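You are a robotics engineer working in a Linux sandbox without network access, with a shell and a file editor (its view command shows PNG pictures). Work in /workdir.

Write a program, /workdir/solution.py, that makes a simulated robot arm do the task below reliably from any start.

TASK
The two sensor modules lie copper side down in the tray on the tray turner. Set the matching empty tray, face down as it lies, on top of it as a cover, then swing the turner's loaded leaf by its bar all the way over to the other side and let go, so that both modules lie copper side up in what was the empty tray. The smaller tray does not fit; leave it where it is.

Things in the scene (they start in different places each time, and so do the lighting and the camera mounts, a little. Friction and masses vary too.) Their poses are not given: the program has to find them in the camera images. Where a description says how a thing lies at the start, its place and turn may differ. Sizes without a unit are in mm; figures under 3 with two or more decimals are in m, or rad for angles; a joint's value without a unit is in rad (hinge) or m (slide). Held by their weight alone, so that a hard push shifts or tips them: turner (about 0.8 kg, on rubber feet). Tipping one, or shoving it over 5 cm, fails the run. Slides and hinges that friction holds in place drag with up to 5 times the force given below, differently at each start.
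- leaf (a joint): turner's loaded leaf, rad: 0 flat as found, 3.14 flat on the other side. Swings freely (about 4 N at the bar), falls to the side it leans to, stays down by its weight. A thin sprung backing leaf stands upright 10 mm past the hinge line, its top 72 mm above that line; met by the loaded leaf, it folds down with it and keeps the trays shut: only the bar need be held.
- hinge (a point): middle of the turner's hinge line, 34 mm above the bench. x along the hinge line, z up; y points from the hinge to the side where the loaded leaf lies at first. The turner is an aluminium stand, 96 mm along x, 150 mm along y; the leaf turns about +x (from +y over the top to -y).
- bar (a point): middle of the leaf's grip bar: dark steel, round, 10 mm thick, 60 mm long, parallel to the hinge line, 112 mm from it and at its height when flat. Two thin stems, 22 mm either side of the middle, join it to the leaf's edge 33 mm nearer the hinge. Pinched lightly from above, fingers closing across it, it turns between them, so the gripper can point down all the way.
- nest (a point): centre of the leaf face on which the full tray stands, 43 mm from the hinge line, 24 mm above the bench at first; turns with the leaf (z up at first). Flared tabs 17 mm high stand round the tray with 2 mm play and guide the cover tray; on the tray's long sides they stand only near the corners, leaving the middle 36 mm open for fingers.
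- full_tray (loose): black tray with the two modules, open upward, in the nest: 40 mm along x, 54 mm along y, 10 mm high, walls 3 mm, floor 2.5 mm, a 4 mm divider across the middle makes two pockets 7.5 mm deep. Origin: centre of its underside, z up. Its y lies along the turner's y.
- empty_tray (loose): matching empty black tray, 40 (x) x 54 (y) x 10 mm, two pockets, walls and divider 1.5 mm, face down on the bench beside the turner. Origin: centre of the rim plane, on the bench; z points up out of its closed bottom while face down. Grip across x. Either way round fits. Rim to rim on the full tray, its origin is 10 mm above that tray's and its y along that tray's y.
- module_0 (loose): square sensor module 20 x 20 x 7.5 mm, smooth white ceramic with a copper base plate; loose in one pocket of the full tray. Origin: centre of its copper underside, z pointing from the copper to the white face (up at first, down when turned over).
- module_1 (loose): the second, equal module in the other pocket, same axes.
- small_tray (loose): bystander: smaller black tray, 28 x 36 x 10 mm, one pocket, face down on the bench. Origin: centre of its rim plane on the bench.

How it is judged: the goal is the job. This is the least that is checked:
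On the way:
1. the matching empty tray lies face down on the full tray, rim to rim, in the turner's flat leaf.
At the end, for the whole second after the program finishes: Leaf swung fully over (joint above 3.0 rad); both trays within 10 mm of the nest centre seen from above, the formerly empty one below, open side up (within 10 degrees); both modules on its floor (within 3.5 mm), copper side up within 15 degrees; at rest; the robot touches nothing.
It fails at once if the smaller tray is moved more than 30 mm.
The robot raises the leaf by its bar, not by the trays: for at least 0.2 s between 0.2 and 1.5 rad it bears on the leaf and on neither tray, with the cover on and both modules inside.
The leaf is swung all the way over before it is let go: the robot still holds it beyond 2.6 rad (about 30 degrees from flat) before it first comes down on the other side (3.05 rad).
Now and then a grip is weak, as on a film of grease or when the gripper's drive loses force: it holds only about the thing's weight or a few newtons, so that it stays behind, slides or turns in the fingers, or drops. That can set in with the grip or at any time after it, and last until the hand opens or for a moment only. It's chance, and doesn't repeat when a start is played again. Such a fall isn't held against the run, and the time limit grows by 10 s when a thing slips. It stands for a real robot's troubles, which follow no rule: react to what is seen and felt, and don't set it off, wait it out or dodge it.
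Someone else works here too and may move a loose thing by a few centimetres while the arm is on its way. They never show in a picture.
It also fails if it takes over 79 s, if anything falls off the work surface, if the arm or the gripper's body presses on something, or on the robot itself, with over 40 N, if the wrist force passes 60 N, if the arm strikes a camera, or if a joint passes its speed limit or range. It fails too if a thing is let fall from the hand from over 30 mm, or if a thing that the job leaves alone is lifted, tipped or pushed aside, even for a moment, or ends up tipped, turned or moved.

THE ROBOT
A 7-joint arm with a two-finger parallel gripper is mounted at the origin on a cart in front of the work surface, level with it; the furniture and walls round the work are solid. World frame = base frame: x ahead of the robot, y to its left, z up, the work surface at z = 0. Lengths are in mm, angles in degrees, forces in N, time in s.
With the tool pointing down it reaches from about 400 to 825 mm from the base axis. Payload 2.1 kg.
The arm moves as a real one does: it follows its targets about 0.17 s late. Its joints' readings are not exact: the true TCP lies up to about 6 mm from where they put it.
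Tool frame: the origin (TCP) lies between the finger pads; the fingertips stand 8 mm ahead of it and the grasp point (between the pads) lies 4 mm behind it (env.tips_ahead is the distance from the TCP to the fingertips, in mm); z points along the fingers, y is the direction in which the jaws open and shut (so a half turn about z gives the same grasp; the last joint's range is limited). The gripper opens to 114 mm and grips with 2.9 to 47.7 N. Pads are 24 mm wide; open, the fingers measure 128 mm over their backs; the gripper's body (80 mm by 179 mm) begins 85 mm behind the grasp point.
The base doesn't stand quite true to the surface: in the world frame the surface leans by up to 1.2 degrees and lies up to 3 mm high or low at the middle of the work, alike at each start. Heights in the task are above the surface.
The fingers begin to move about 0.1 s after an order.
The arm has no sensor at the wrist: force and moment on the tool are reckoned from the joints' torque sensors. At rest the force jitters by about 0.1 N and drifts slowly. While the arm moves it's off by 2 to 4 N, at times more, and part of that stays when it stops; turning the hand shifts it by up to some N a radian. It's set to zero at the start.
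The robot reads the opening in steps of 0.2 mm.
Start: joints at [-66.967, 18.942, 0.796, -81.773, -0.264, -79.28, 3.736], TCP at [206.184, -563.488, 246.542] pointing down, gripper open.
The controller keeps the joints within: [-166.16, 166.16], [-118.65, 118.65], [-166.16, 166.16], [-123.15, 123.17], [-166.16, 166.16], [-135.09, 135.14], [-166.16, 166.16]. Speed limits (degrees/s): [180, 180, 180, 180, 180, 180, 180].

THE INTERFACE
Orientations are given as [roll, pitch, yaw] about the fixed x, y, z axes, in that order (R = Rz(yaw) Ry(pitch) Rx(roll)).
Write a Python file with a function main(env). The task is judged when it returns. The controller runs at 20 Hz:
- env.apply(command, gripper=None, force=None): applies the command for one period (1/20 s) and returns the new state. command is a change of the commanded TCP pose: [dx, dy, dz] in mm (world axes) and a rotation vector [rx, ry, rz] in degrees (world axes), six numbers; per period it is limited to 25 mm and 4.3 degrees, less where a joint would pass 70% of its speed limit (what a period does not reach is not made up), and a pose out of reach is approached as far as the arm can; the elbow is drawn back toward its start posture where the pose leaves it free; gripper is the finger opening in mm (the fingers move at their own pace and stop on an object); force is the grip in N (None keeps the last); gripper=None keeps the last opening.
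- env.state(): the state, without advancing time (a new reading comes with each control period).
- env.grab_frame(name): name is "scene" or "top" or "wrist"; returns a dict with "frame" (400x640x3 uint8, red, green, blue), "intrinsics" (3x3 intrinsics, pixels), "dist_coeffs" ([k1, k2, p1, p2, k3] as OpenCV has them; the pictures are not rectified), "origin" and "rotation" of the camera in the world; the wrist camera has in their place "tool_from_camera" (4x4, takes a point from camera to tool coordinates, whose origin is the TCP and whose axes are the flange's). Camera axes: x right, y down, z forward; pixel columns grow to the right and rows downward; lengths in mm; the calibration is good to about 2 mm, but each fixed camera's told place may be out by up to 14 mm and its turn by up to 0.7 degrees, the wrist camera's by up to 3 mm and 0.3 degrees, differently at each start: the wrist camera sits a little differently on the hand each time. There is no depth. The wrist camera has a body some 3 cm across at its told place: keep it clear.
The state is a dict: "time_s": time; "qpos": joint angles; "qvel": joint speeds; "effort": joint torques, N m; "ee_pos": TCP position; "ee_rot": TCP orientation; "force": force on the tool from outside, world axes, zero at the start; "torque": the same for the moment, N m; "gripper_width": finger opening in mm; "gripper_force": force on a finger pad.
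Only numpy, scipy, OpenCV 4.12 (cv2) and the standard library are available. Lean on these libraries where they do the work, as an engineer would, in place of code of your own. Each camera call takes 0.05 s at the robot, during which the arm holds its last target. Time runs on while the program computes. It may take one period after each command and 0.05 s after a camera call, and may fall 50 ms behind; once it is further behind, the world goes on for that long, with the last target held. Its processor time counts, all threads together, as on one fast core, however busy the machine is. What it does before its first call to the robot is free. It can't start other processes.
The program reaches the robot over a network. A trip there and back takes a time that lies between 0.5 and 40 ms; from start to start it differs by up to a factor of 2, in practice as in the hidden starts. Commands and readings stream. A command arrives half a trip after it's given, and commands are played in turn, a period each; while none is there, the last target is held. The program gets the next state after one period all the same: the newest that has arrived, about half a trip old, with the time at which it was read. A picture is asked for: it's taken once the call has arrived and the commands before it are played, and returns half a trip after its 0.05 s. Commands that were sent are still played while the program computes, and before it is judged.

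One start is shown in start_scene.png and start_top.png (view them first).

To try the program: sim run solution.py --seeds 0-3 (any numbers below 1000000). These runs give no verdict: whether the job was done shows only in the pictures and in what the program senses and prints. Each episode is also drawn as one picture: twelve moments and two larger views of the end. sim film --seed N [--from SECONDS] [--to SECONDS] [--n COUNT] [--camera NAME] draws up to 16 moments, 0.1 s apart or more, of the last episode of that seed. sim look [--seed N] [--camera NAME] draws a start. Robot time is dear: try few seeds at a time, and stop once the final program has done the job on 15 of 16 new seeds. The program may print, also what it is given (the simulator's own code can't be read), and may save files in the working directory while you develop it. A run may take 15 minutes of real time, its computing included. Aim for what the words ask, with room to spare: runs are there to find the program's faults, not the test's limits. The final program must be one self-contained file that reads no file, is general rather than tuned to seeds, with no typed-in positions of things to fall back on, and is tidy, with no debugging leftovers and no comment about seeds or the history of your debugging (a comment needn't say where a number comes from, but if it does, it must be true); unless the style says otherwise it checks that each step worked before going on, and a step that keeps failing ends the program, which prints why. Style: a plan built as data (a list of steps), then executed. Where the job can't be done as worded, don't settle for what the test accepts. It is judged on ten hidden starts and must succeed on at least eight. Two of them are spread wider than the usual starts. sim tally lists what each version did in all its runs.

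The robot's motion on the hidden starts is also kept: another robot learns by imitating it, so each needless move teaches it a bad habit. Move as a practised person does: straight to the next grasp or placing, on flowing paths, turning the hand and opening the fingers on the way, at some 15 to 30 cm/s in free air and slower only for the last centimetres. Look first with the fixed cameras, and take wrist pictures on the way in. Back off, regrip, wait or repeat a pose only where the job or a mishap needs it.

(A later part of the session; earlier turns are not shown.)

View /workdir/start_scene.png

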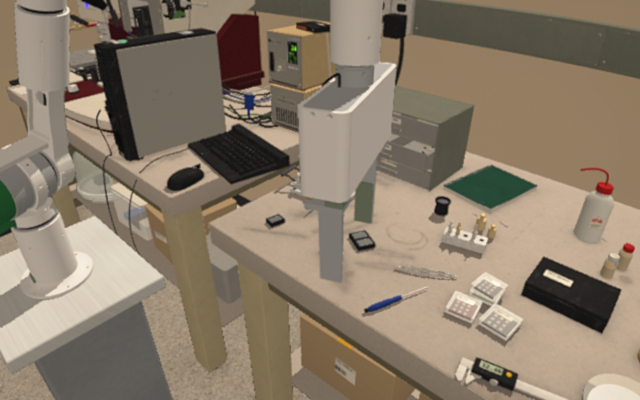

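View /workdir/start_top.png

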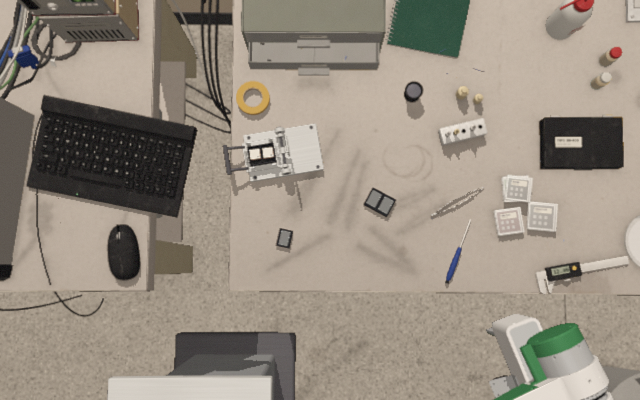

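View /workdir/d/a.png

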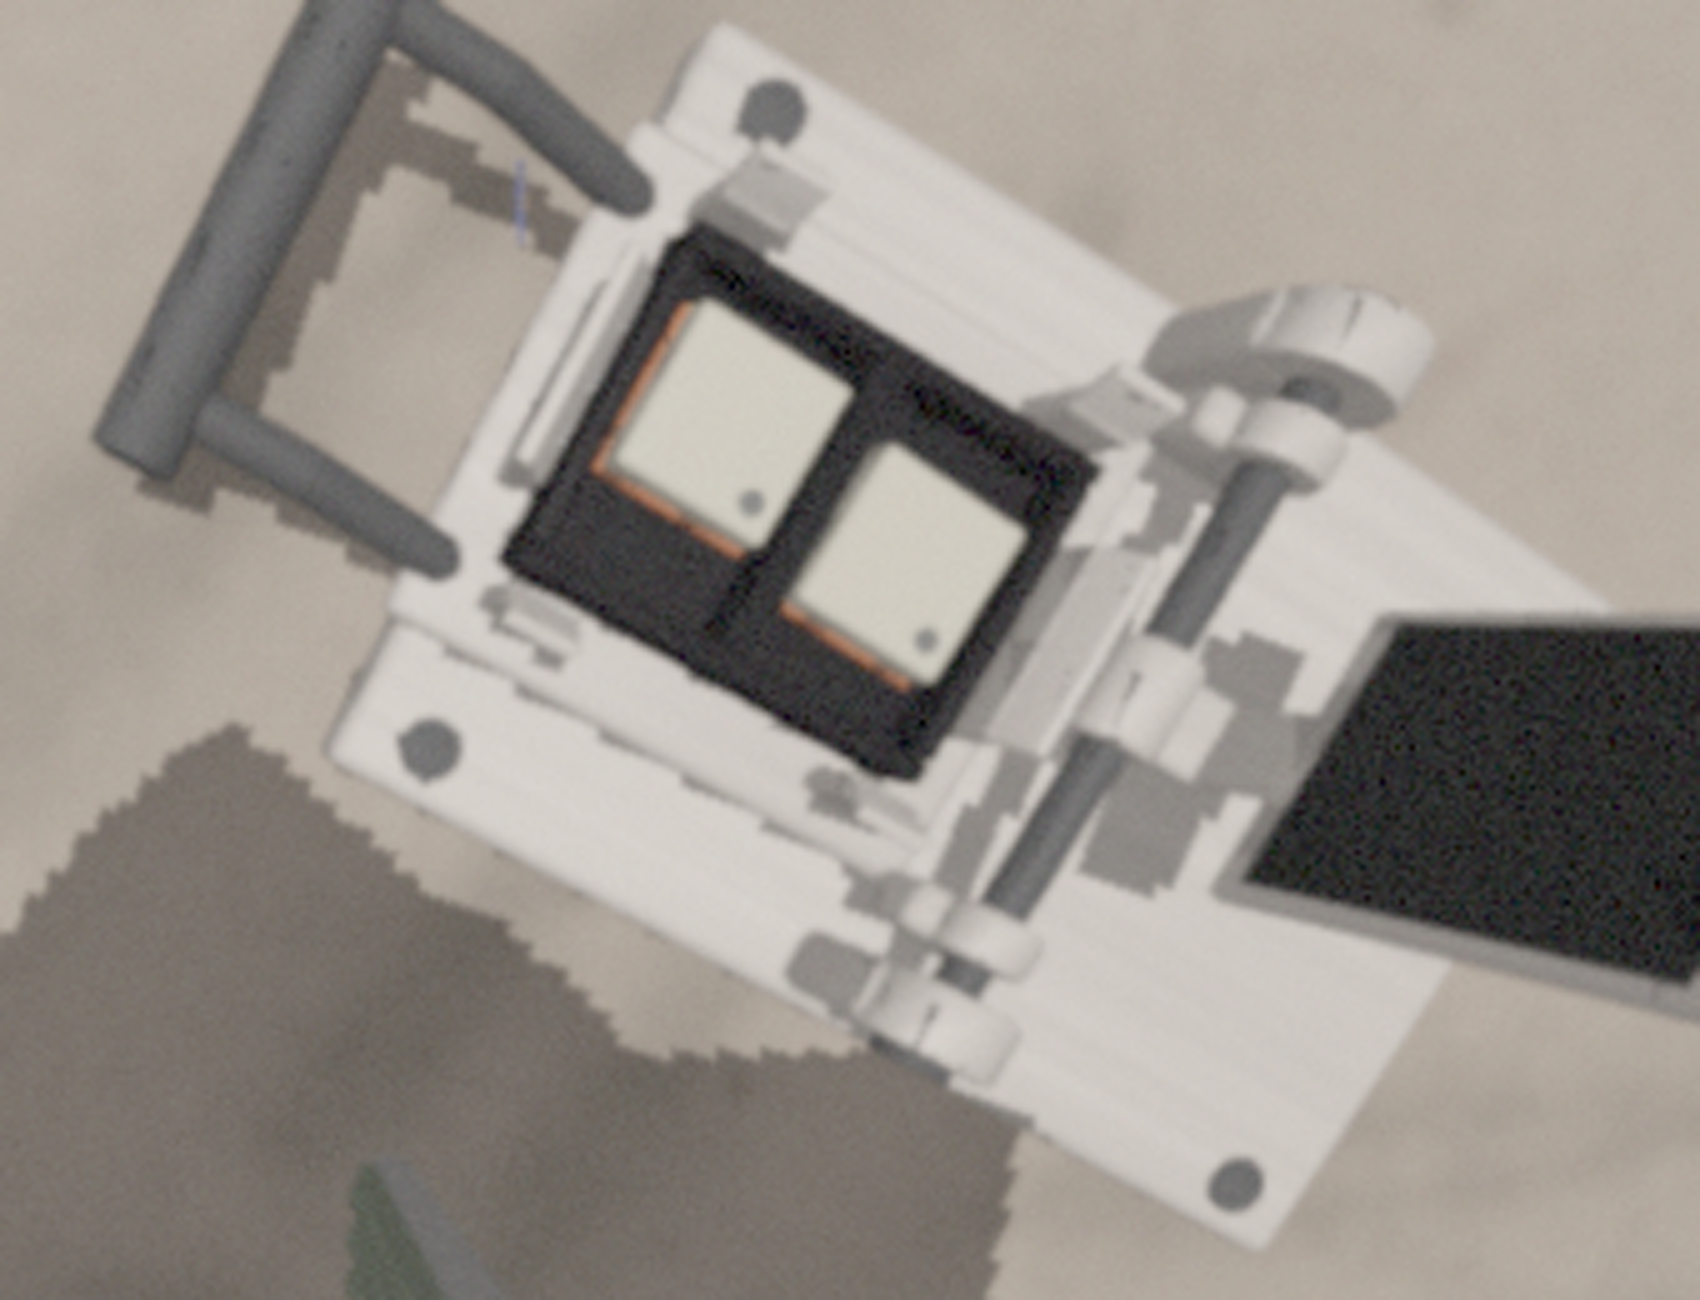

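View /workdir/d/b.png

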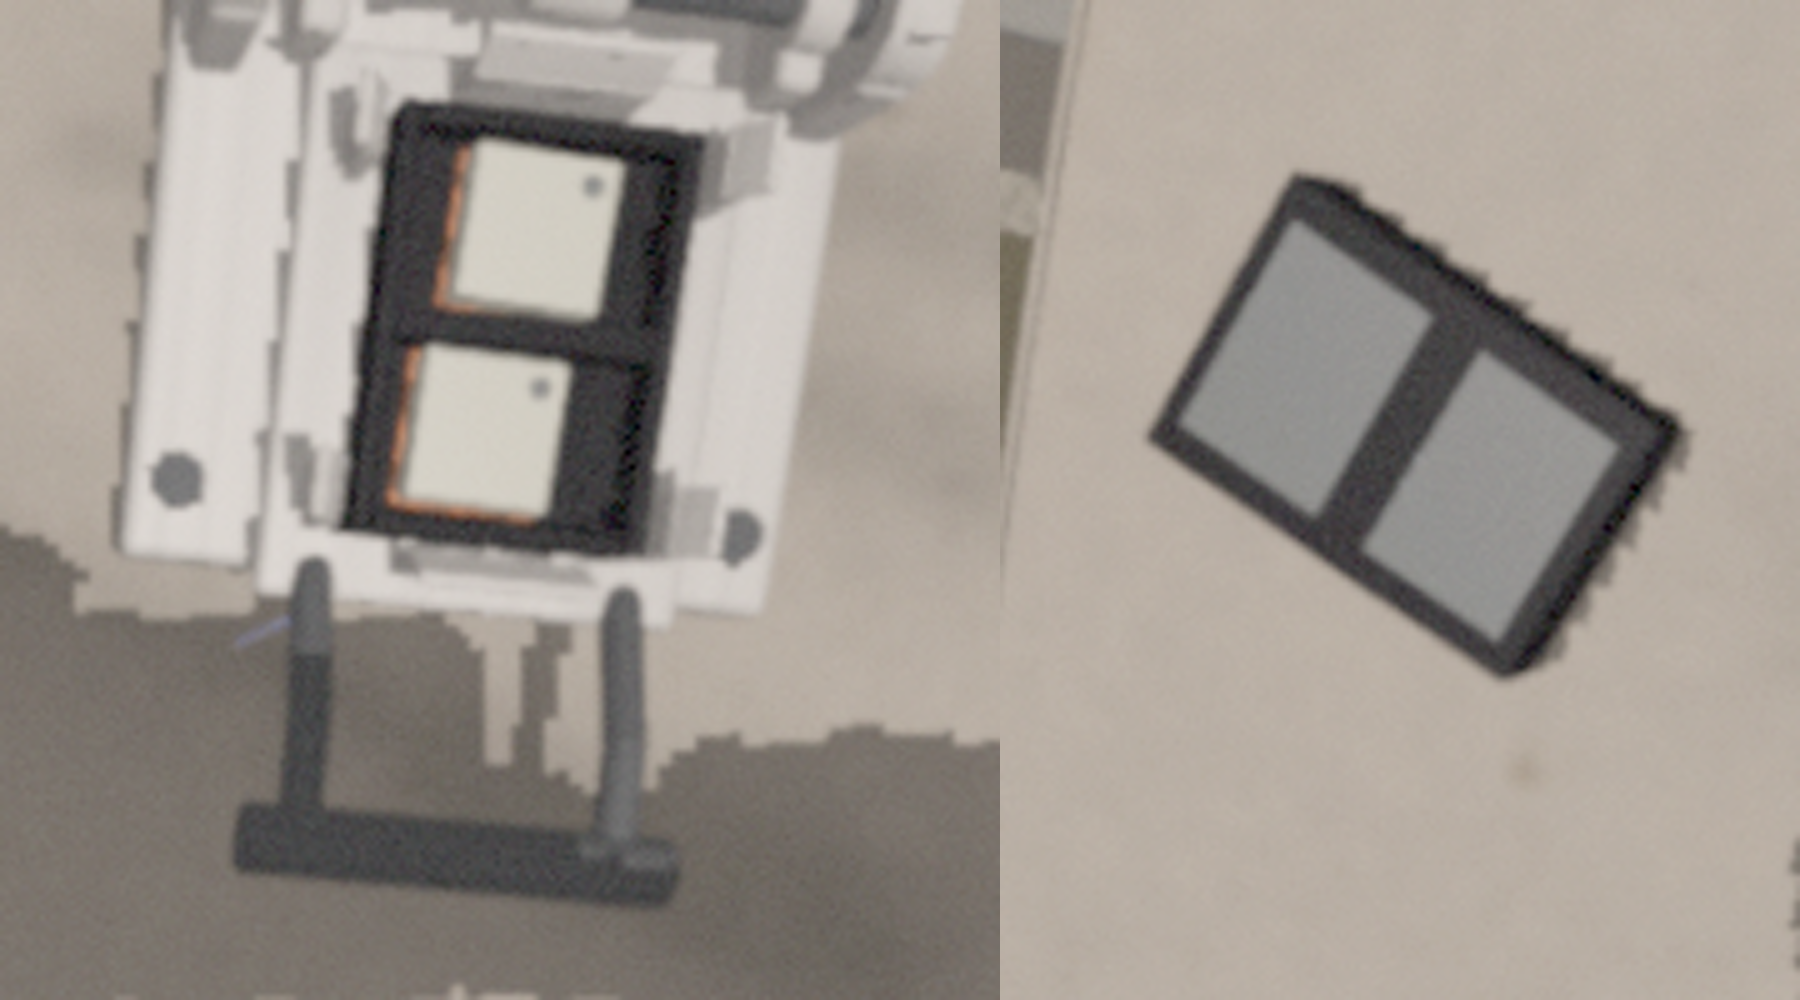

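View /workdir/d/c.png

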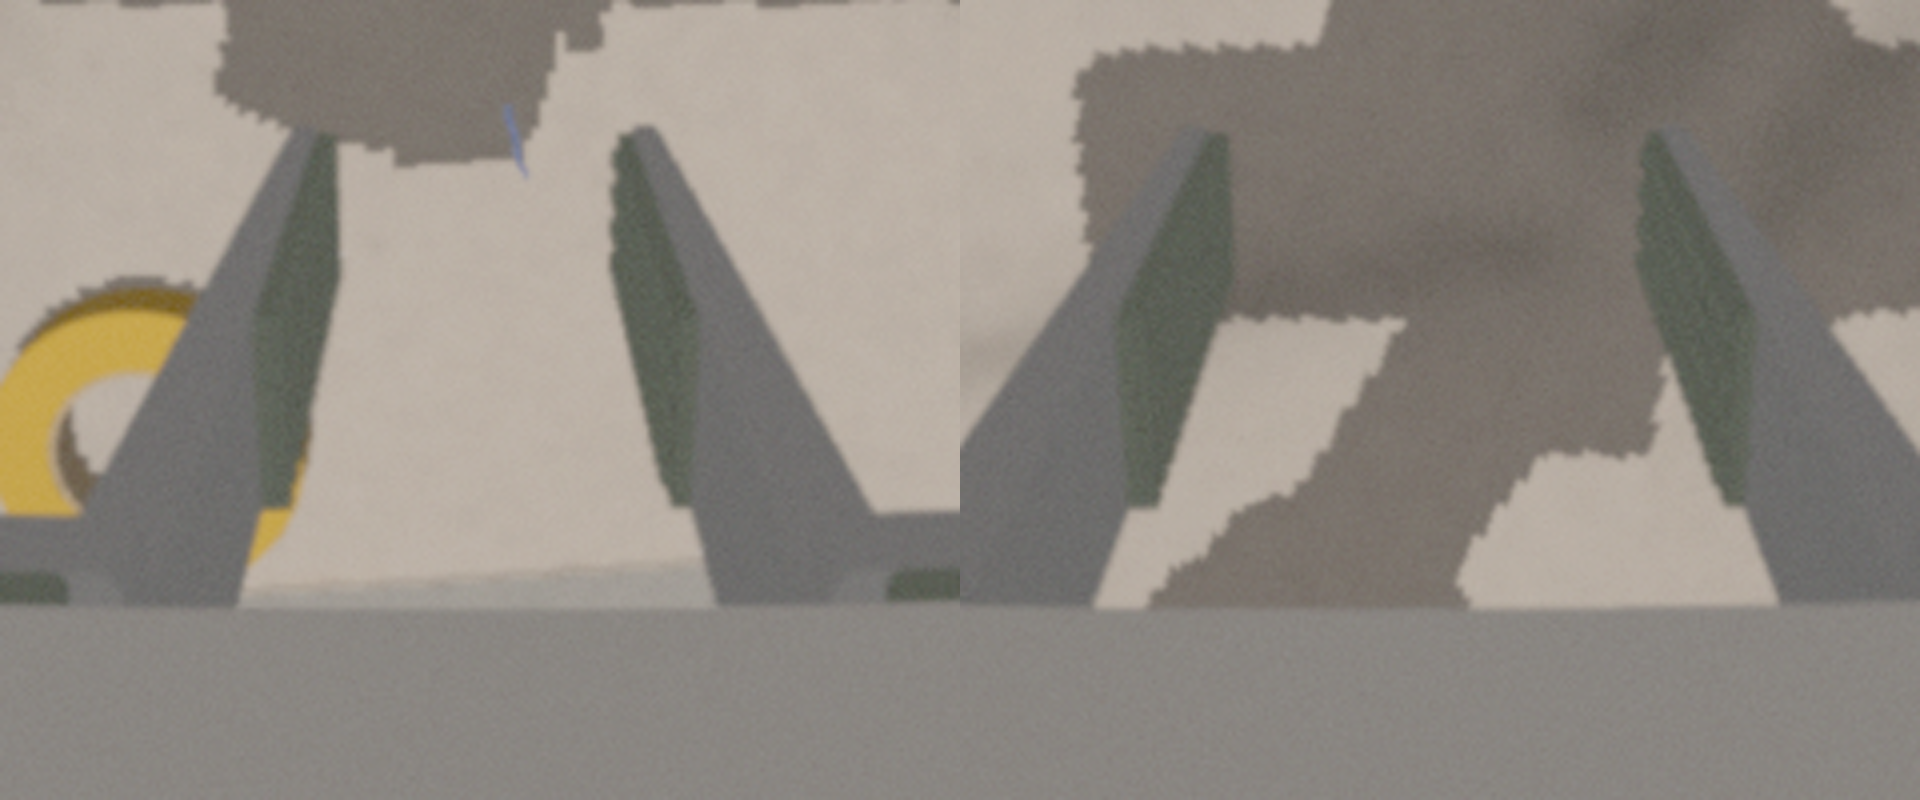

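```bash
cd /workdir; python3 -c "import matplotlib" ; cat > t1.py <<'E'
import pickle,cv2,numpy as np
from scipy.spatial.transform import Rotation as R
log,pics=pickle.load(open('d/ex1.pkl','rb'))
def cam(f,s):
    T=np.array(f['tool_from_camera']);Rt=R.from_euler('xyz',s['ee_rot'],degrees=True).as_matrix()
    return Rt@T[:3,:3],Rt@T[:3,3]+s['ee_pos']
def rect(f,Rw,o,c,yaw,z,half,k):
    Ro=R.from_euler('z',yaw,degrees=True).as_matrix()
    ex,ey=Ro[:,0]/k,-Ro[:,1]/k
    H=Rw.T@np.c_[ex,ey,np.r_[c,z]-o-ex*half[0]*k-ey*half[1]*k]
    m=cv2.initUndistortRectifyMap(np.array(f['intrinsics']),np.array(f['dist_coeffs']),np.linalg.inv(H),np.eye(3),(2*half[0]*k,2*half[1]*k),cv2.CV_32FC1)
    return cv2.remap(f['frame'],*m,cv2.INTER_CUBIC)[...,::-1].copy()
st=[p for p in pics if p[0]=='still']
rows=[]
for z in (8,34):
  ims=[]
  for i in (0,1,2,3,5):
    im=rect(st[i][2],*cam(st[i][2],st[i][3]),(549,-339),-9,z,(65,130),3)
    for x in range(15,390,60): cv2.line(im,(x,0),(x,780),(0,200,0) if x!=195 else (0,0,255),1)
    for y in range(30,780,60): cv2.line(im,(0,y),(390,y),(0,200,0) if y!=390 else (0,0,255),1)
    ims.append(im)
  rows.append(np.hstack(ims))
cv2.imwrite('d/m.png',np.vstack(rows))
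for l in log[44:110]: print(l[2]['time_s'],(l[2]['ee_pos']-l[0]).round(1),(l[2]['ee_rot']-l[1]).round(2),l[2]['force'].round(1))
E
python3 t1.py
```

View /workdir/d/m.png

```text
2.5667 [-0.3 -3.   3.1] [-0.2  -0.51 -0.56] [-10.4  -6.9   0. ]
2.6167 [-0.3 -1.8  2.4] [-0.14 -0.42 -0.29] [-10.3  -6.4  -0.6]
2.6667 [-1.2 -0.9  2. ] [-0.02 -0.23 -0.1 ] [-10.3  -6.5  -0.6]
2.7167 [-2.2 -0.6  1.6] [-3.5994e+02 -1.1000e-01 -5.0000e-02] [-10.5  -6.4  -1.1]
2.7667 [-3.  -0.5  1.2] [-3.5987e+02 -2.0000e-02 -5.0000e-02] [-10.2  -6.5  -0.8]
2.8167 [-3.6 -0.6  0.8] [-3.5984e+02  1.0000e-02 -6.0000e-02] [-10.3  -6.8  -0.5]
2.8667 [-3.8 -0.7  0.6] [-3.5984e+02  1.0000e-02 -9.0000e-02] [-10.8  -6.9  -0.4]
2.9167 [-3.6 -1.   0.7] [-3.5987e+02 -2.0000e-02 -1.1000e-01] [-10.2  -6.4  -0.5]
2.9667 [-3.3 -1.4  0.9] [-3.599e+02 -7.000e-02 -1.200e-01] [-10.1  -6.2  -0.1]
3.0167 [-3.  -1.6  1.2] [-3.5994e+02 -1.1000e-01 -1.4000e-01] [-10.3  -6.3  -0.7]
3.1417 [-2.4 -2.   2.6] [-3.5999e+02 -1.7000e-01 -1.6000e-01] [-9.7 -6.5 -1.2]
3.1917 [-2.2 -2.1  5.5] [-0.01 -0.19 -0.16] [-9.7 -6.5 -1.1]
3.2417 [-2.  -2.2  9.7] [-0.03 -0.22 -0.16] [-10.   -6.3  -0.5]
3.2917 [-1.6 -2.4 14.5] [-0.06 -0.26 -0.17] [-10.7  -6.   -0.2]
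3.3417 [-0.4 -3.  19.9] [ 3.5984e+02 -3.7000e-01 -1.8000e-01] [-11.3  -6.1   0.1]
3.3917 [ 1.1 -3.7 24.6] [ 3.597e+02 -5.300e-01 -1.700e-01] [-11.4  -6.3   0.8]
3.4417 [ 2.  -3.9 27.9] [ 3.5961e+02 -6.7000e-01 -1.8000e-01] [-11.6  -6.3   0.6]
3.4917 [ 2.2 -3.8 30.1] [ 3.5962e+02 -7.0000e-01 -1.7000e-01] [-11.6  -5.6   0.6]
3.625 [-1.1 -2.3 20. ] [ 0.01 -0.28 -0.16] [-10.6  -7.5  -1.5]
3.675 [-2.  -2.  23.6] [ 0.09 -0.16 -0.17] [-11.7  -5.5   0.2]
3.725 [-1.3 -2.4 26.5] [ 3.5997e+02 -2.5000e-01 -1.6000e-01] [-11.   -6.5  -0.2]
3.775 [-0.9 -2.6 27.3] [ 3.5992e+02 -3.1000e-01 -1.6000e-01] [-10.7  -7.2   0.6]
3.825 [-1.  -2.5 26.3] [ 3.5993e+02 -3.0000e-01 -1.6000e-01] [-10.5  -6.5   0.2]
3.875 [-1.3 -2.4 23.8] [ 3.5996e+02 -2.6000e-01 -1.6000e-01] [-11.   -6.2  -0.2]
3.925 [-1.7 -2.2 20. ] [ 3.6e+02 -2.3e-01 -1.7e-01] [-11.7  -5.6  -0. ]
3.975 [-2.  -2.1 15.2] [ 0.03 -0.19 -0.17] [-10.8  -6.2  -0.3]
4.025 [-2.1 -2.  10.4] [ 0.04 -0.18 -0.17] [-10.7  -5.   -0.1]
4.075 [-2.2 -2.1  6.9] [ 0.03 -0.17 -0.18] [-11.   -5.5  -0.1]
4.125 [-2.1 -2.3  4.8] [ 3.5999e+02 -1.6000e-01 -1.8000e-01] [-10.3  -6.6   0. ]
4.175 [-2.  -2.4  3.7] [ 3.5997e+02 -1.8000e-01 -1.7000e-01] [-10.6  -5.6   0. ]
4.225 [-1.8 -2.4  3. ] [ 3.5995e+02 -2.1000e-01 -1.7000e-01] [-10.   -5.8   0.2]
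4.275 [-1.9 -2.4  2.6] [ 3.5995e+02 -2.1000e-01 -1.7000e-01] [-10.   -6.    0.1]
4.325 [-2.  -2.3  2.3] [ 3.5996e+02 -2.1000e-01 -1.7000e-01] [-10.4  -6.   -0.6]
4.375 [-2.2 -2.1  2. ] [ 3.5997e+02 -2.0000e-01 -1.6000e-01] [-10.4  -6.2  -0.6]
4.425 [-2.4 -2.   1.8] [ 3.5999e+02 -1.9000e-01 -1.7000e-01] [-10.5  -6.1  -0.7]
4.475 [-2.7 -1.9  1.6] [ 0.01 -0.17 -0.16] [-10.2  -6.1  -0.5]
4.6083 [-3.6 -1.6  0.9] [ 0.06 -0.12  0.04] [-10.7  -6.4  -0.1]
4.6583 [-4.2 -1.8  0.4] [ 0.06 -0.12  0.63] [-10.8  -6.5  -0.2]
4.7083 [-4.9 -2.2 -0.2] [ 0.04 -0.14  1.56] [-10.7  -6.4   0.2]
4.7583 [-5.6 -2.9 -0.9] [ 0.   -0.19  2.64] [-10.6  -6.6  -1.1]
4.8083 [-6.4 -3.4 -1.7] [ 3.5998e+02 -2.1000e-01  3.8000e+00] [-11.5  -6.4  -0.7]
4.8583 [-7.5 -3.9 -2.5] [ 3.5997e+02 -2.2000e-01  4.9500e+00] [-11.4  -6.8  -1.3]
4.9083 [-8.6 -4.4 -3.4] [ 3.5997e+02 -2.2000e-01  6.1000e+00] [-11.2  -6.   -1.4]
4.9583 [-9.7 -4.7 -4.3] [ 3.5997e+02 -2.2000e-01  7.2100e+00] [-12.   -5.6  -1.9]
5.0083 [-10.8  -5.1  -5.1] [ 3.5997e+02 -2.2000e-01  8.2600e+00] [-11.5  -5.7  -1.6]
5.0583 [-11.8  -5.5  -5.9] [ 3.5997e+02 -2.2000e-01  9.2500e+00] [-10.2  -5.8  -1.1]
5.1083 [-12.7  -5.7  -6.7] [ 3.5997e+02 -2.2000e-01  1.0160e+01] [-11.9  -5.1  -1.3]
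5.1583 [-13.6  -6.   -7.4] [ 3.5996e+02 -2.2000e-01  1.1010e+01] [-12.2  -5.2  -1.1]
5.2083 [-14.3  -6.3  -8. ] [ 3.5997e+02 -2.2000e-01  1.1770e+01] [-11.1  -4.6  -0.9]
5.2583 [-15.   -6.5  -8.5] [ 3.5996e+02 -2.2000e-01  1.2470e+01] [-10.1  -4.7  -0.5]
5.3083 [-15.6  -6.7  -9. ] [ 3.5996e+02 -2.2000e-01  1.3080e+01] [-8.8 -3.3 -2.4]
5.3583 [-16.2  -6.9  -9.5] [ 3.5996e+02 -2.2000e-01  1.3620e+01] [-9.7 -2.9 -0.2]
5.4083 [-16.6  -7.1  -9.9] [ 3.5996e+02 -2.2000e-01  1.4080e+01] [-9.3 -2.7 -0.8]
5.4583 [-17.   -7.2 -10.2] [ 3.5996e+02 -2.2000e-01  1.4460e+01] [-9.2 -2.1 -1.2]
5.5083 [-17.3  -7.3 -10.4] [ 3.5996e+02 -2.2000e-01  1.4770e+01] [-8.3 -2.1 -1.8]
5.5583 [-17.5  -7.3 -10.6] [ 3.5996e+02 -2.2000e-01  1.5000e+01] [-8.3 -1.1 -0.9]
5.6917 [-10.5  -5.3  -5.9] [ 0.02 -0.38  9.13] [-6.7 -1.1 -1.1]
5.7417 [-10.9  -6.4  -7.4] [ 0.08 -0.63 10.83] [-5.6 -0.  -0.2]
5.7917 [-13.1  -7.1  -8.6] [-359.95   -0.55   12.38] [-5.4 -0.2 -1.6]
5.8417 [-15.7  -7.   -9.5] [ 3.5997e+02 -2.8000e-01  1.3510e+01] [-4.2 -0.3 -1.2]
5.8917 [-16.8  -7.  -10. ] [ 3.5993e+02 -1.9000e-01  1.3950e+01] [-4.3 -0.9 -1.4]
5.9417 [-16.8  -7.  -10. ] [ 3.5994e+02 -2.1000e-01  1.4150e+01] [-3.6 -0.4 -1.6]
5.9917 [-16.6  -7.  -10. ] [ 3.5995e+02 -2.1000e-01  1.4040e+01] [-3.4  1.5 -1. ]
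6.0417 [-16.3  -6.8  -9.7] [ 3.5995e+02 -2.2000e-01  1.3760e+01] [-3.3 -0.1 -0.7]
6.0917 [-15.8  -6.7  -9.4] [-0.05 -0.22 13.29] [-2.   0.7 -2.6]
6.1417 [-15.2  -6.4  -9. ] [ 3.5996e+02 -2.2000e-01  1.2630e+01] [-1.3  0.3 -0.3]
Traceback (most recent call last):
  File "<string>", line 1, in <module>
    import matplotlib
ModuleNotFoundError: No module named 'matplotlib'
```

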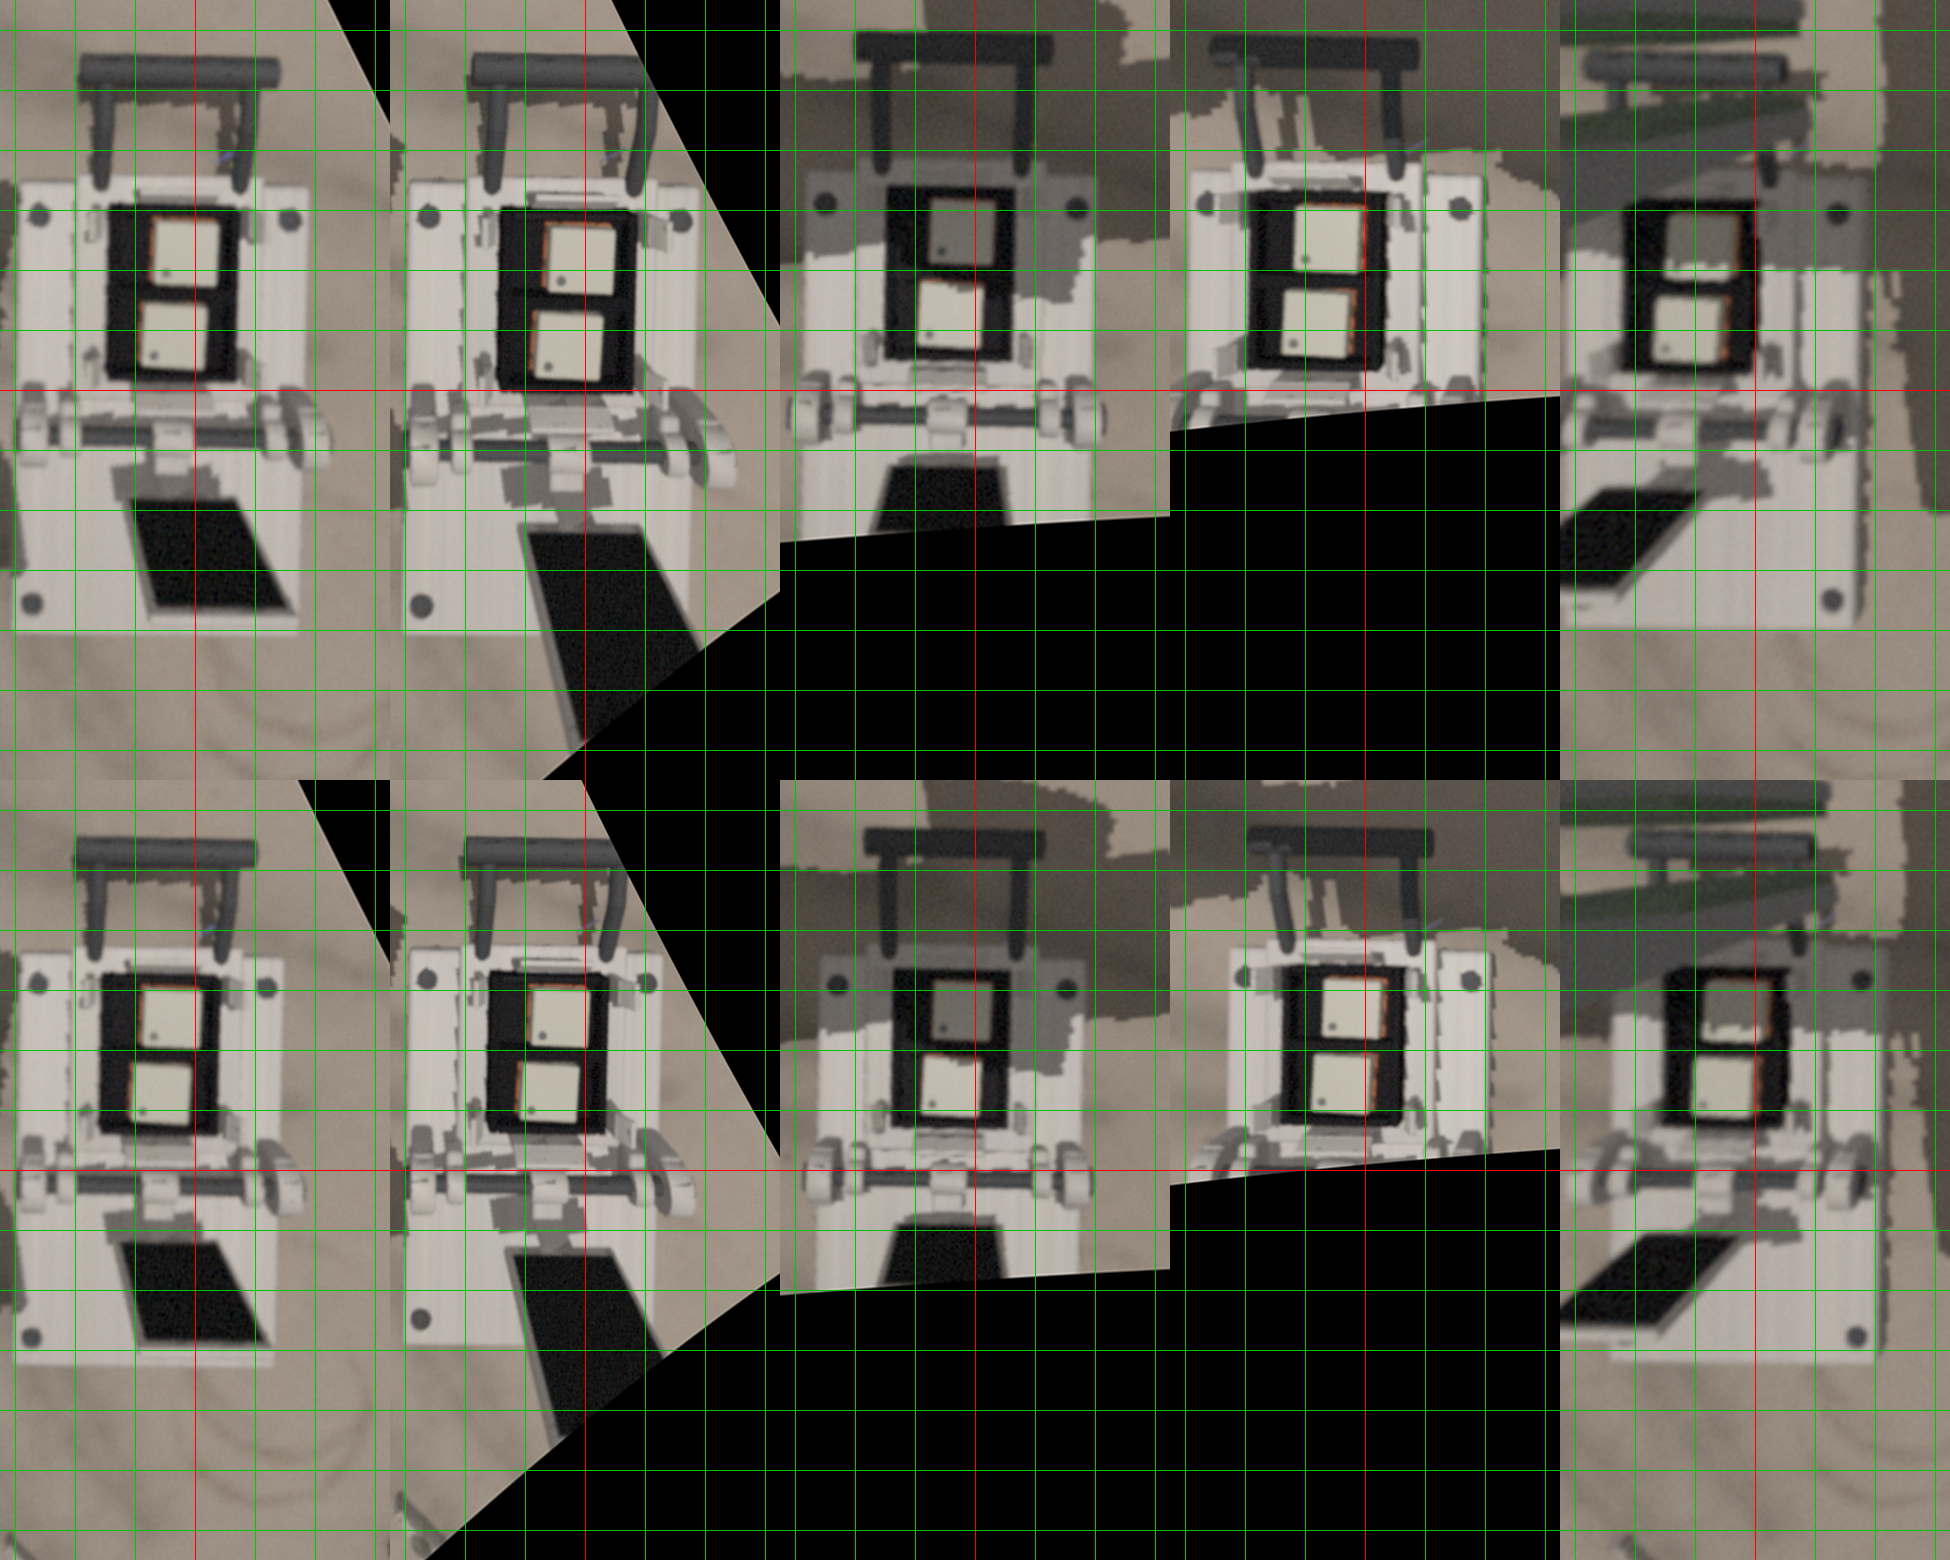

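```bash
cd /workdir; for s in $(seq 20 43); do sim look --seed $s --camera wrist; done | awk '{print $2}' > d/wlist; cat > vis.py <<'E'
import cv2
import numpy as np
from scipy.spatial.transform import Rotation

X, Y, Z = np.eye(3)
class Pose:
    def __init__(self, pos, rot):
        self.pos, self.rot = np.array(pos, float), np.array(rot, float)
    @classmethod
    def from_rpy(cls, pos, rpy):
        return cls(pos, Rotation.from_euler("xyz", rpy, degrees=True).as_matrix())
    def __call__(self, points):
        return np.asarray(points, float) @ self.rot.T + self.pos
    def __matmul__(self, other):
        return Pose(self(other.pos), self.rot @ other.rot)
    def inverse(self):
        return Pose(-self.pos @ self.rot, self.rot.T)
    def moved(self, step):
        return Pose(self.pos + step[:3], Rotation.from_rotvec(step[3:], degrees=True).as_matrix() @ self.rot)
    @property
    def yaw(self):
        return np.degrees(np.arctan2(self.rot[1, 0], self.rot[0, 0]))

class View:
    def __init__(self, shot, camera):
        self.rgb = shot["frame"]
        self.grey = cv2.cvtColor(self.rgb, cv2.COLOR_RGB2GRAY).astype(np.float32)
        self.matrix = np.array(shot["intrinsics"], float)
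        self.distortion = np.array(shot["dist_coeffs"], float)
        self.camera = camera
        self.clear = np.zeros(self.grey.shape, np.float32); self.clear[2:-2,2:-2]=1
    def project(self, points):
        local = self.camera.inverse()(points)
        pixels, slope = cv2.projectPoints(local, np.zeros(3), np.zeros(3), self.matrix, self.distortion)
        return pixels[:, 0], slope[:, 3:6].reshape(-1, 2, 3) @ self.camera.rot.T

def sample(image, pixels):
    return cv2.remap(image, pixels.astype(np.float32), None, cv2.INTER_LINEAR)

def line(a, b, bright, spacing=2.5):
    a, b = np.array(a, float), np.array(b, float)
    length = np.linalg.norm(b - a)
    count = max(2, round(length / spacing))
    points = a + np.outer((np.arange(count) + 0.5) / count, b - a)
    return np.hstack([points, np.tile(np.r_[(b - a) / length, bright], (count, 1))])
def disc(centre, radius):
    angles = np.arange(8) * np.pi / 4
    out = np.c_[np.cos(angles), np.sin(angles), np.zeros(8)]
    return np.hstack([centre + radius * out, np.cross(Z, out), out])
def rod(eye, x0, x1, y, z, radius):
    side = np.cross(X, eye - (0, y, z)); side /= np.linalg.norm(side)
    return np.vstack([line((x0, y, z) + s * radius * side, (x1, y, z) + s * radius * side, s * side) for s in (-1, 1)])
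def rectangle(centre, half_x, half_y, sign=1, eye=None, depth=0):
    edges = []
    for out, along, a, b in ((X, Y, half_x, half_y), (-X, Y, half_x, half_y), (Y, X, half_y, half_x), (-Y, X, half_y, half_x)):
        middle = centre + a * out
        if depth and (eye - middle) @ out > 0:
            middle = middle - depth * Z
        edges.append(line(middle - (b - 1.5) * along, middle + (b - 1.5) * along, sign * out))
    return np.vstack(edges)

def find_edges(view, pose, edges, reach):
    points = pose(edges[:, :3])
    pixels, slope = view.project(points)
    along = np.einsum("nij,nj->ni", slope, edges[:, 3:6] @ pose.rot.T)
    bright = np.einsum("nij,nj->ni", slope, edges[:, 6:] @ pose.rot.T)
    normal = along[:, ::-1] * (1, -1) / np.linalg.norm(along, axis=1, keepdims=True)
    normal *= np.sign((normal * bright).sum(1, keepdims=True))
    offsets = np.arange(-reach - 1.5, reach + 1.6, 0.5)
    rays = pixels[:, None] + offsets[:, None] * normal[:, None]
    profile = sample(view.grey, rays)
    rise = profile[:, 4:] - profile[:, :-4]
    contrast = (rise / (profile[:, 4:] + profile[:, :-4] + 20))[:, 1:-1]
    before, here, after = rise[:, :-2], rise[:, 1:-1], rise[:, 2:]
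    offsets = offsets[3:-3]
    peak = (here >= before) & (here > after) & (here > 8)
    score = peak * contrast * np.exp(-0.5 * (offsets / reach) ** 2)
    best = np.arange(len(edges)), score.argmax(1)
    bend = np.minimum(before[best] - 2 * here[best] + after[best], -1e-3)
    gap = offsets[best[1]] + 0.25 * (before[best] - after[best]) / bend
    visible = sample(view.clear, rays).min(1) > 0.5
    found = visible & (score[best] > 0.04)
    shift = np.einsum("ni,nij->nj", normal, slope)
    jacobian = np.hstack([shift, np.radians(np.cross(points - pose.pos, shift))])
    return gap, jacobian, found, visible

def fit(view, outline, pose, spread, reaches=(6, 3, 2, 2)):
    prior = np.linalg.inv(spread); total = np.zeros(6); start=pose
    for reach in reaches:
        edges = outline(pose.inverse()(view.camera.pos))
        gap, jacobian, found, visible = find_edges(view, pose, edges, reach)
        gap, jacobian = gap[found], jacobian[found]
        step = np.zeros(6)
        for width in np.geomspace(reach, reach / 4, 5):
            weight = 1 / (1 + ((gap - jacobian @ step) / width) ** 2) ** 2
            information = prior + jacobian.T @ (weight[:, None] * jacobian)
            step = np.linalg.solve(information, jacobian.T @ (weight * gap) - prior @ total)
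        total += step
        pose = start.moved(total)
    hits = (np.abs(gap - jacobian @ step) < 0.8).sum()
    return pose, np.linalg.inv(information), hits, visible.sum()

def overlay(view,pose,edges,k=4,pad=15):
    uv,_=view.project(pose(edges[:,:3])); gap,_,f,v=find_edges(view,pose,edges,2)
    lo=np.clip(uv.min(0)-pad,0,(600,360)).astype(int); hi=np.clip(uv.max(0)+pad,lo+20,(640,400)).astype(int)
    im=cv2.resize((255*(view.rgb[lo[1]:hi[1],lo[0]:hi[0],::-1]/255)**.7).astype('u1'),None,fx=k,fy=k,interpolation=cv2.INTER_CUBIC)
    for p,g,a,b in zip(uv,gap,f,v): cv2.circle(im,tuple(int(round(c)) for c in (p-lo+.5)*k-.5),1,(255,0,0) if not b else (0,255,0) if a and abs(g)<.8 else (0,0,255),-1)
    return im
def tile(ims,n):
    h=max(i.shape[0] for i in ims);w=max(i.shape[1] for i in ims)
    ims=[np.pad(i,((0,h-i.shape[0]),(0,w-i.shape[1]),(0,0))) for i in ims]; ims+=[ims[0]*0]*(-len(ims)%n)
    return np.vstack([np.hstack(ims[i:i+n]) for i in range(0,len(ims),n)])
E
cat > t2.py <<'E'
from vis import *
import pickle
np.set_printoptions(precision=2,suppress=True,linewidth=160)
log,pics=pickle.load(open('d/ex1.pkl','rb'))
f=pics[0][2];T=np.array(f['tool_from_camera']);C=Pose(T[:3,3],T[:3,:3])
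def pads(w):
    return np.vstack([np.vstack([line((-10,s*w/2,8),(10,s*w/2,8),Z,1.5),line((-12,s*w/2,6),(-12,s*w/2,-30),-X,1.5)]) for s in (-1,1)])
S=np.diag([3,3,3,.01,.01,.01])**2
ims=[]
for p in pics[:-2]:
    v=View(p[2],C);e=pads(p[3]['gripper_width'])
    P,c,h,n=fit(v,lambda eye:e,Pose([0,0,0],np.eye(3)),S)
    print(p[0],p[3]['gripper_width'],P.pos,np.diag(c)[:3]**.5,h,n)
    if len(ims)<1: ims.append(overlay(v,P,e,7,25))
o=[]
for fn in open('d/wlist').read().split():
    v=View(dict(f,frame=cv2.imread(fn)[...,::-1].copy()),C);e=pads(113.7)
    P,c,h,n=fit(v,lambda eye:e,Pose([0,0,0],np.eye(3)),S);o.append(P.pos);print(P.pos,np.diag(c)[:3]**.5,h,n)
    if len(ims)<2: ims.append(overlay(v,P,e,5,25))
print(np.mean(o,0),np.std(o,0))
cv2.imwrite('d/m.png',tile(ims,1))
E
python3 t2.py
```

View /workdir/d/m.png

```text
mv 59.976 [-0.13 -0.51 -1.53] [0.64 0.22 1.56] 37 74
mv 59.976 [-0.13 -0.53 -2.49] [0.64 0.2  1.09] 39 74
mv 59.976 [-0.15 -0.52 -3.19] [0.45 0.13 0.86] 51 74
mv 59.976 [-0.47 -0.44 -3.04] [0.25 0.08 0.95] 71 74
still 59.976 [-0.45 -0.44 -2.82] [0.24 0.08 0.92] 69 74
mv 59.976 [-0.52 -0.44 -2.94] [0.26 0.08 1.  ] 65 74
still 59.976 [-0.61 -0.45 -2.31] [0.3  0.09 0.95] 61 74
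mv 39.984 [-2.19 -0.89 -1.01] [0.47 0.1  1.25] 59 74
mv 39.984 [-0.63 -0.53 -2.89] [0.36 0.08 1.22] 71 74
still 39.984 [-0.41 -0.53 -2.9 ] [0.35 0.08 1.25] 71 74
still 39.984 [-0.51 -0.53 -2.86] [0.35 0.07 1.26] 72 74
still 29.988 [-0.66 -0.61 -1.61] [0.46 0.07 1.4 ] 72 74
still 9.996 [ 0.26 -0.82  0.28] [1.39 0.08 2.68] 62 74
still 59.976 [-0.44 -0.49 -2.17] [0.38 0.12 1.04] 48 74
[-2.3   1.    3.73] [0.17 0.11 0.87] 54 74
[-1.64  1.25  3.9 ] [0.16 0.11 0.92] 54 74
[-2.42  0.87  4.21] [0.16 0.11 0.86] 52 74
[-0.36 -0.84 -3.22] [0.22 0.11 0.44] 52 74
[-1.71 -0.12  1.05] [0.16 0.11 1.22] 46 74
[-3.68 -0.97  5.71] [0.17 0.11 0.95] 53 74
[-3.55 -0.72  1.73] [0.18 0.12 0.84] 51 74
[-0.94  2.11  3.35] [0.16 0.11 0.85] 57 74
[-1.75  0.23  7.47] [0.17 0.11 0.98] 54 74
[-2.91  0.63  2.3 ] [0.17 0.11 0.94] 53 74
[-2.4  -0.06  3.25] [0.16 0.11 0.83] 54 74
[0.01 2.55 2.41] [0.16 0.11 0.82] 57 74
[-1.7   0.01  2.23] [0.16 0.11 0.88] 53 74
[0.09 1.04 5.25] [0.15 0.11 0.8 ] 55 74
[-4.14 -0.21  4.35] [0.17 0.11 0.87] 58 74
[-2.7   0.6   4.72] [0.17 0.11 0.9 ] 55 74
[-0.76  1.3   4.35] [0.16 0.11 0.76] 55 74
[-2.83 -0.02  5.88] [0.17 0.11 0.9 ] 51 74
[-2.6   0.4   1.31] [0.17 0.12 0.81] 54 74
[-0.77  1.9   3.87] [0.16 0.11 0.79] 55 74
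[-3.47 -0.59 -6.49] [0.19 0.13 0.74] 47 74
[-1.64  1.45  3.98] [0.17 0.11 0.81] 56 74
[-2.9  -0.01  5.4 ] [0.17 0.11 0.88] 54 74
[ 2.69 -1.15 -1.07] [0.18 0.1  0.5 ] 60 74
[-1.85  0.44  2.9 ] [1.48 0.98 2.98]
```

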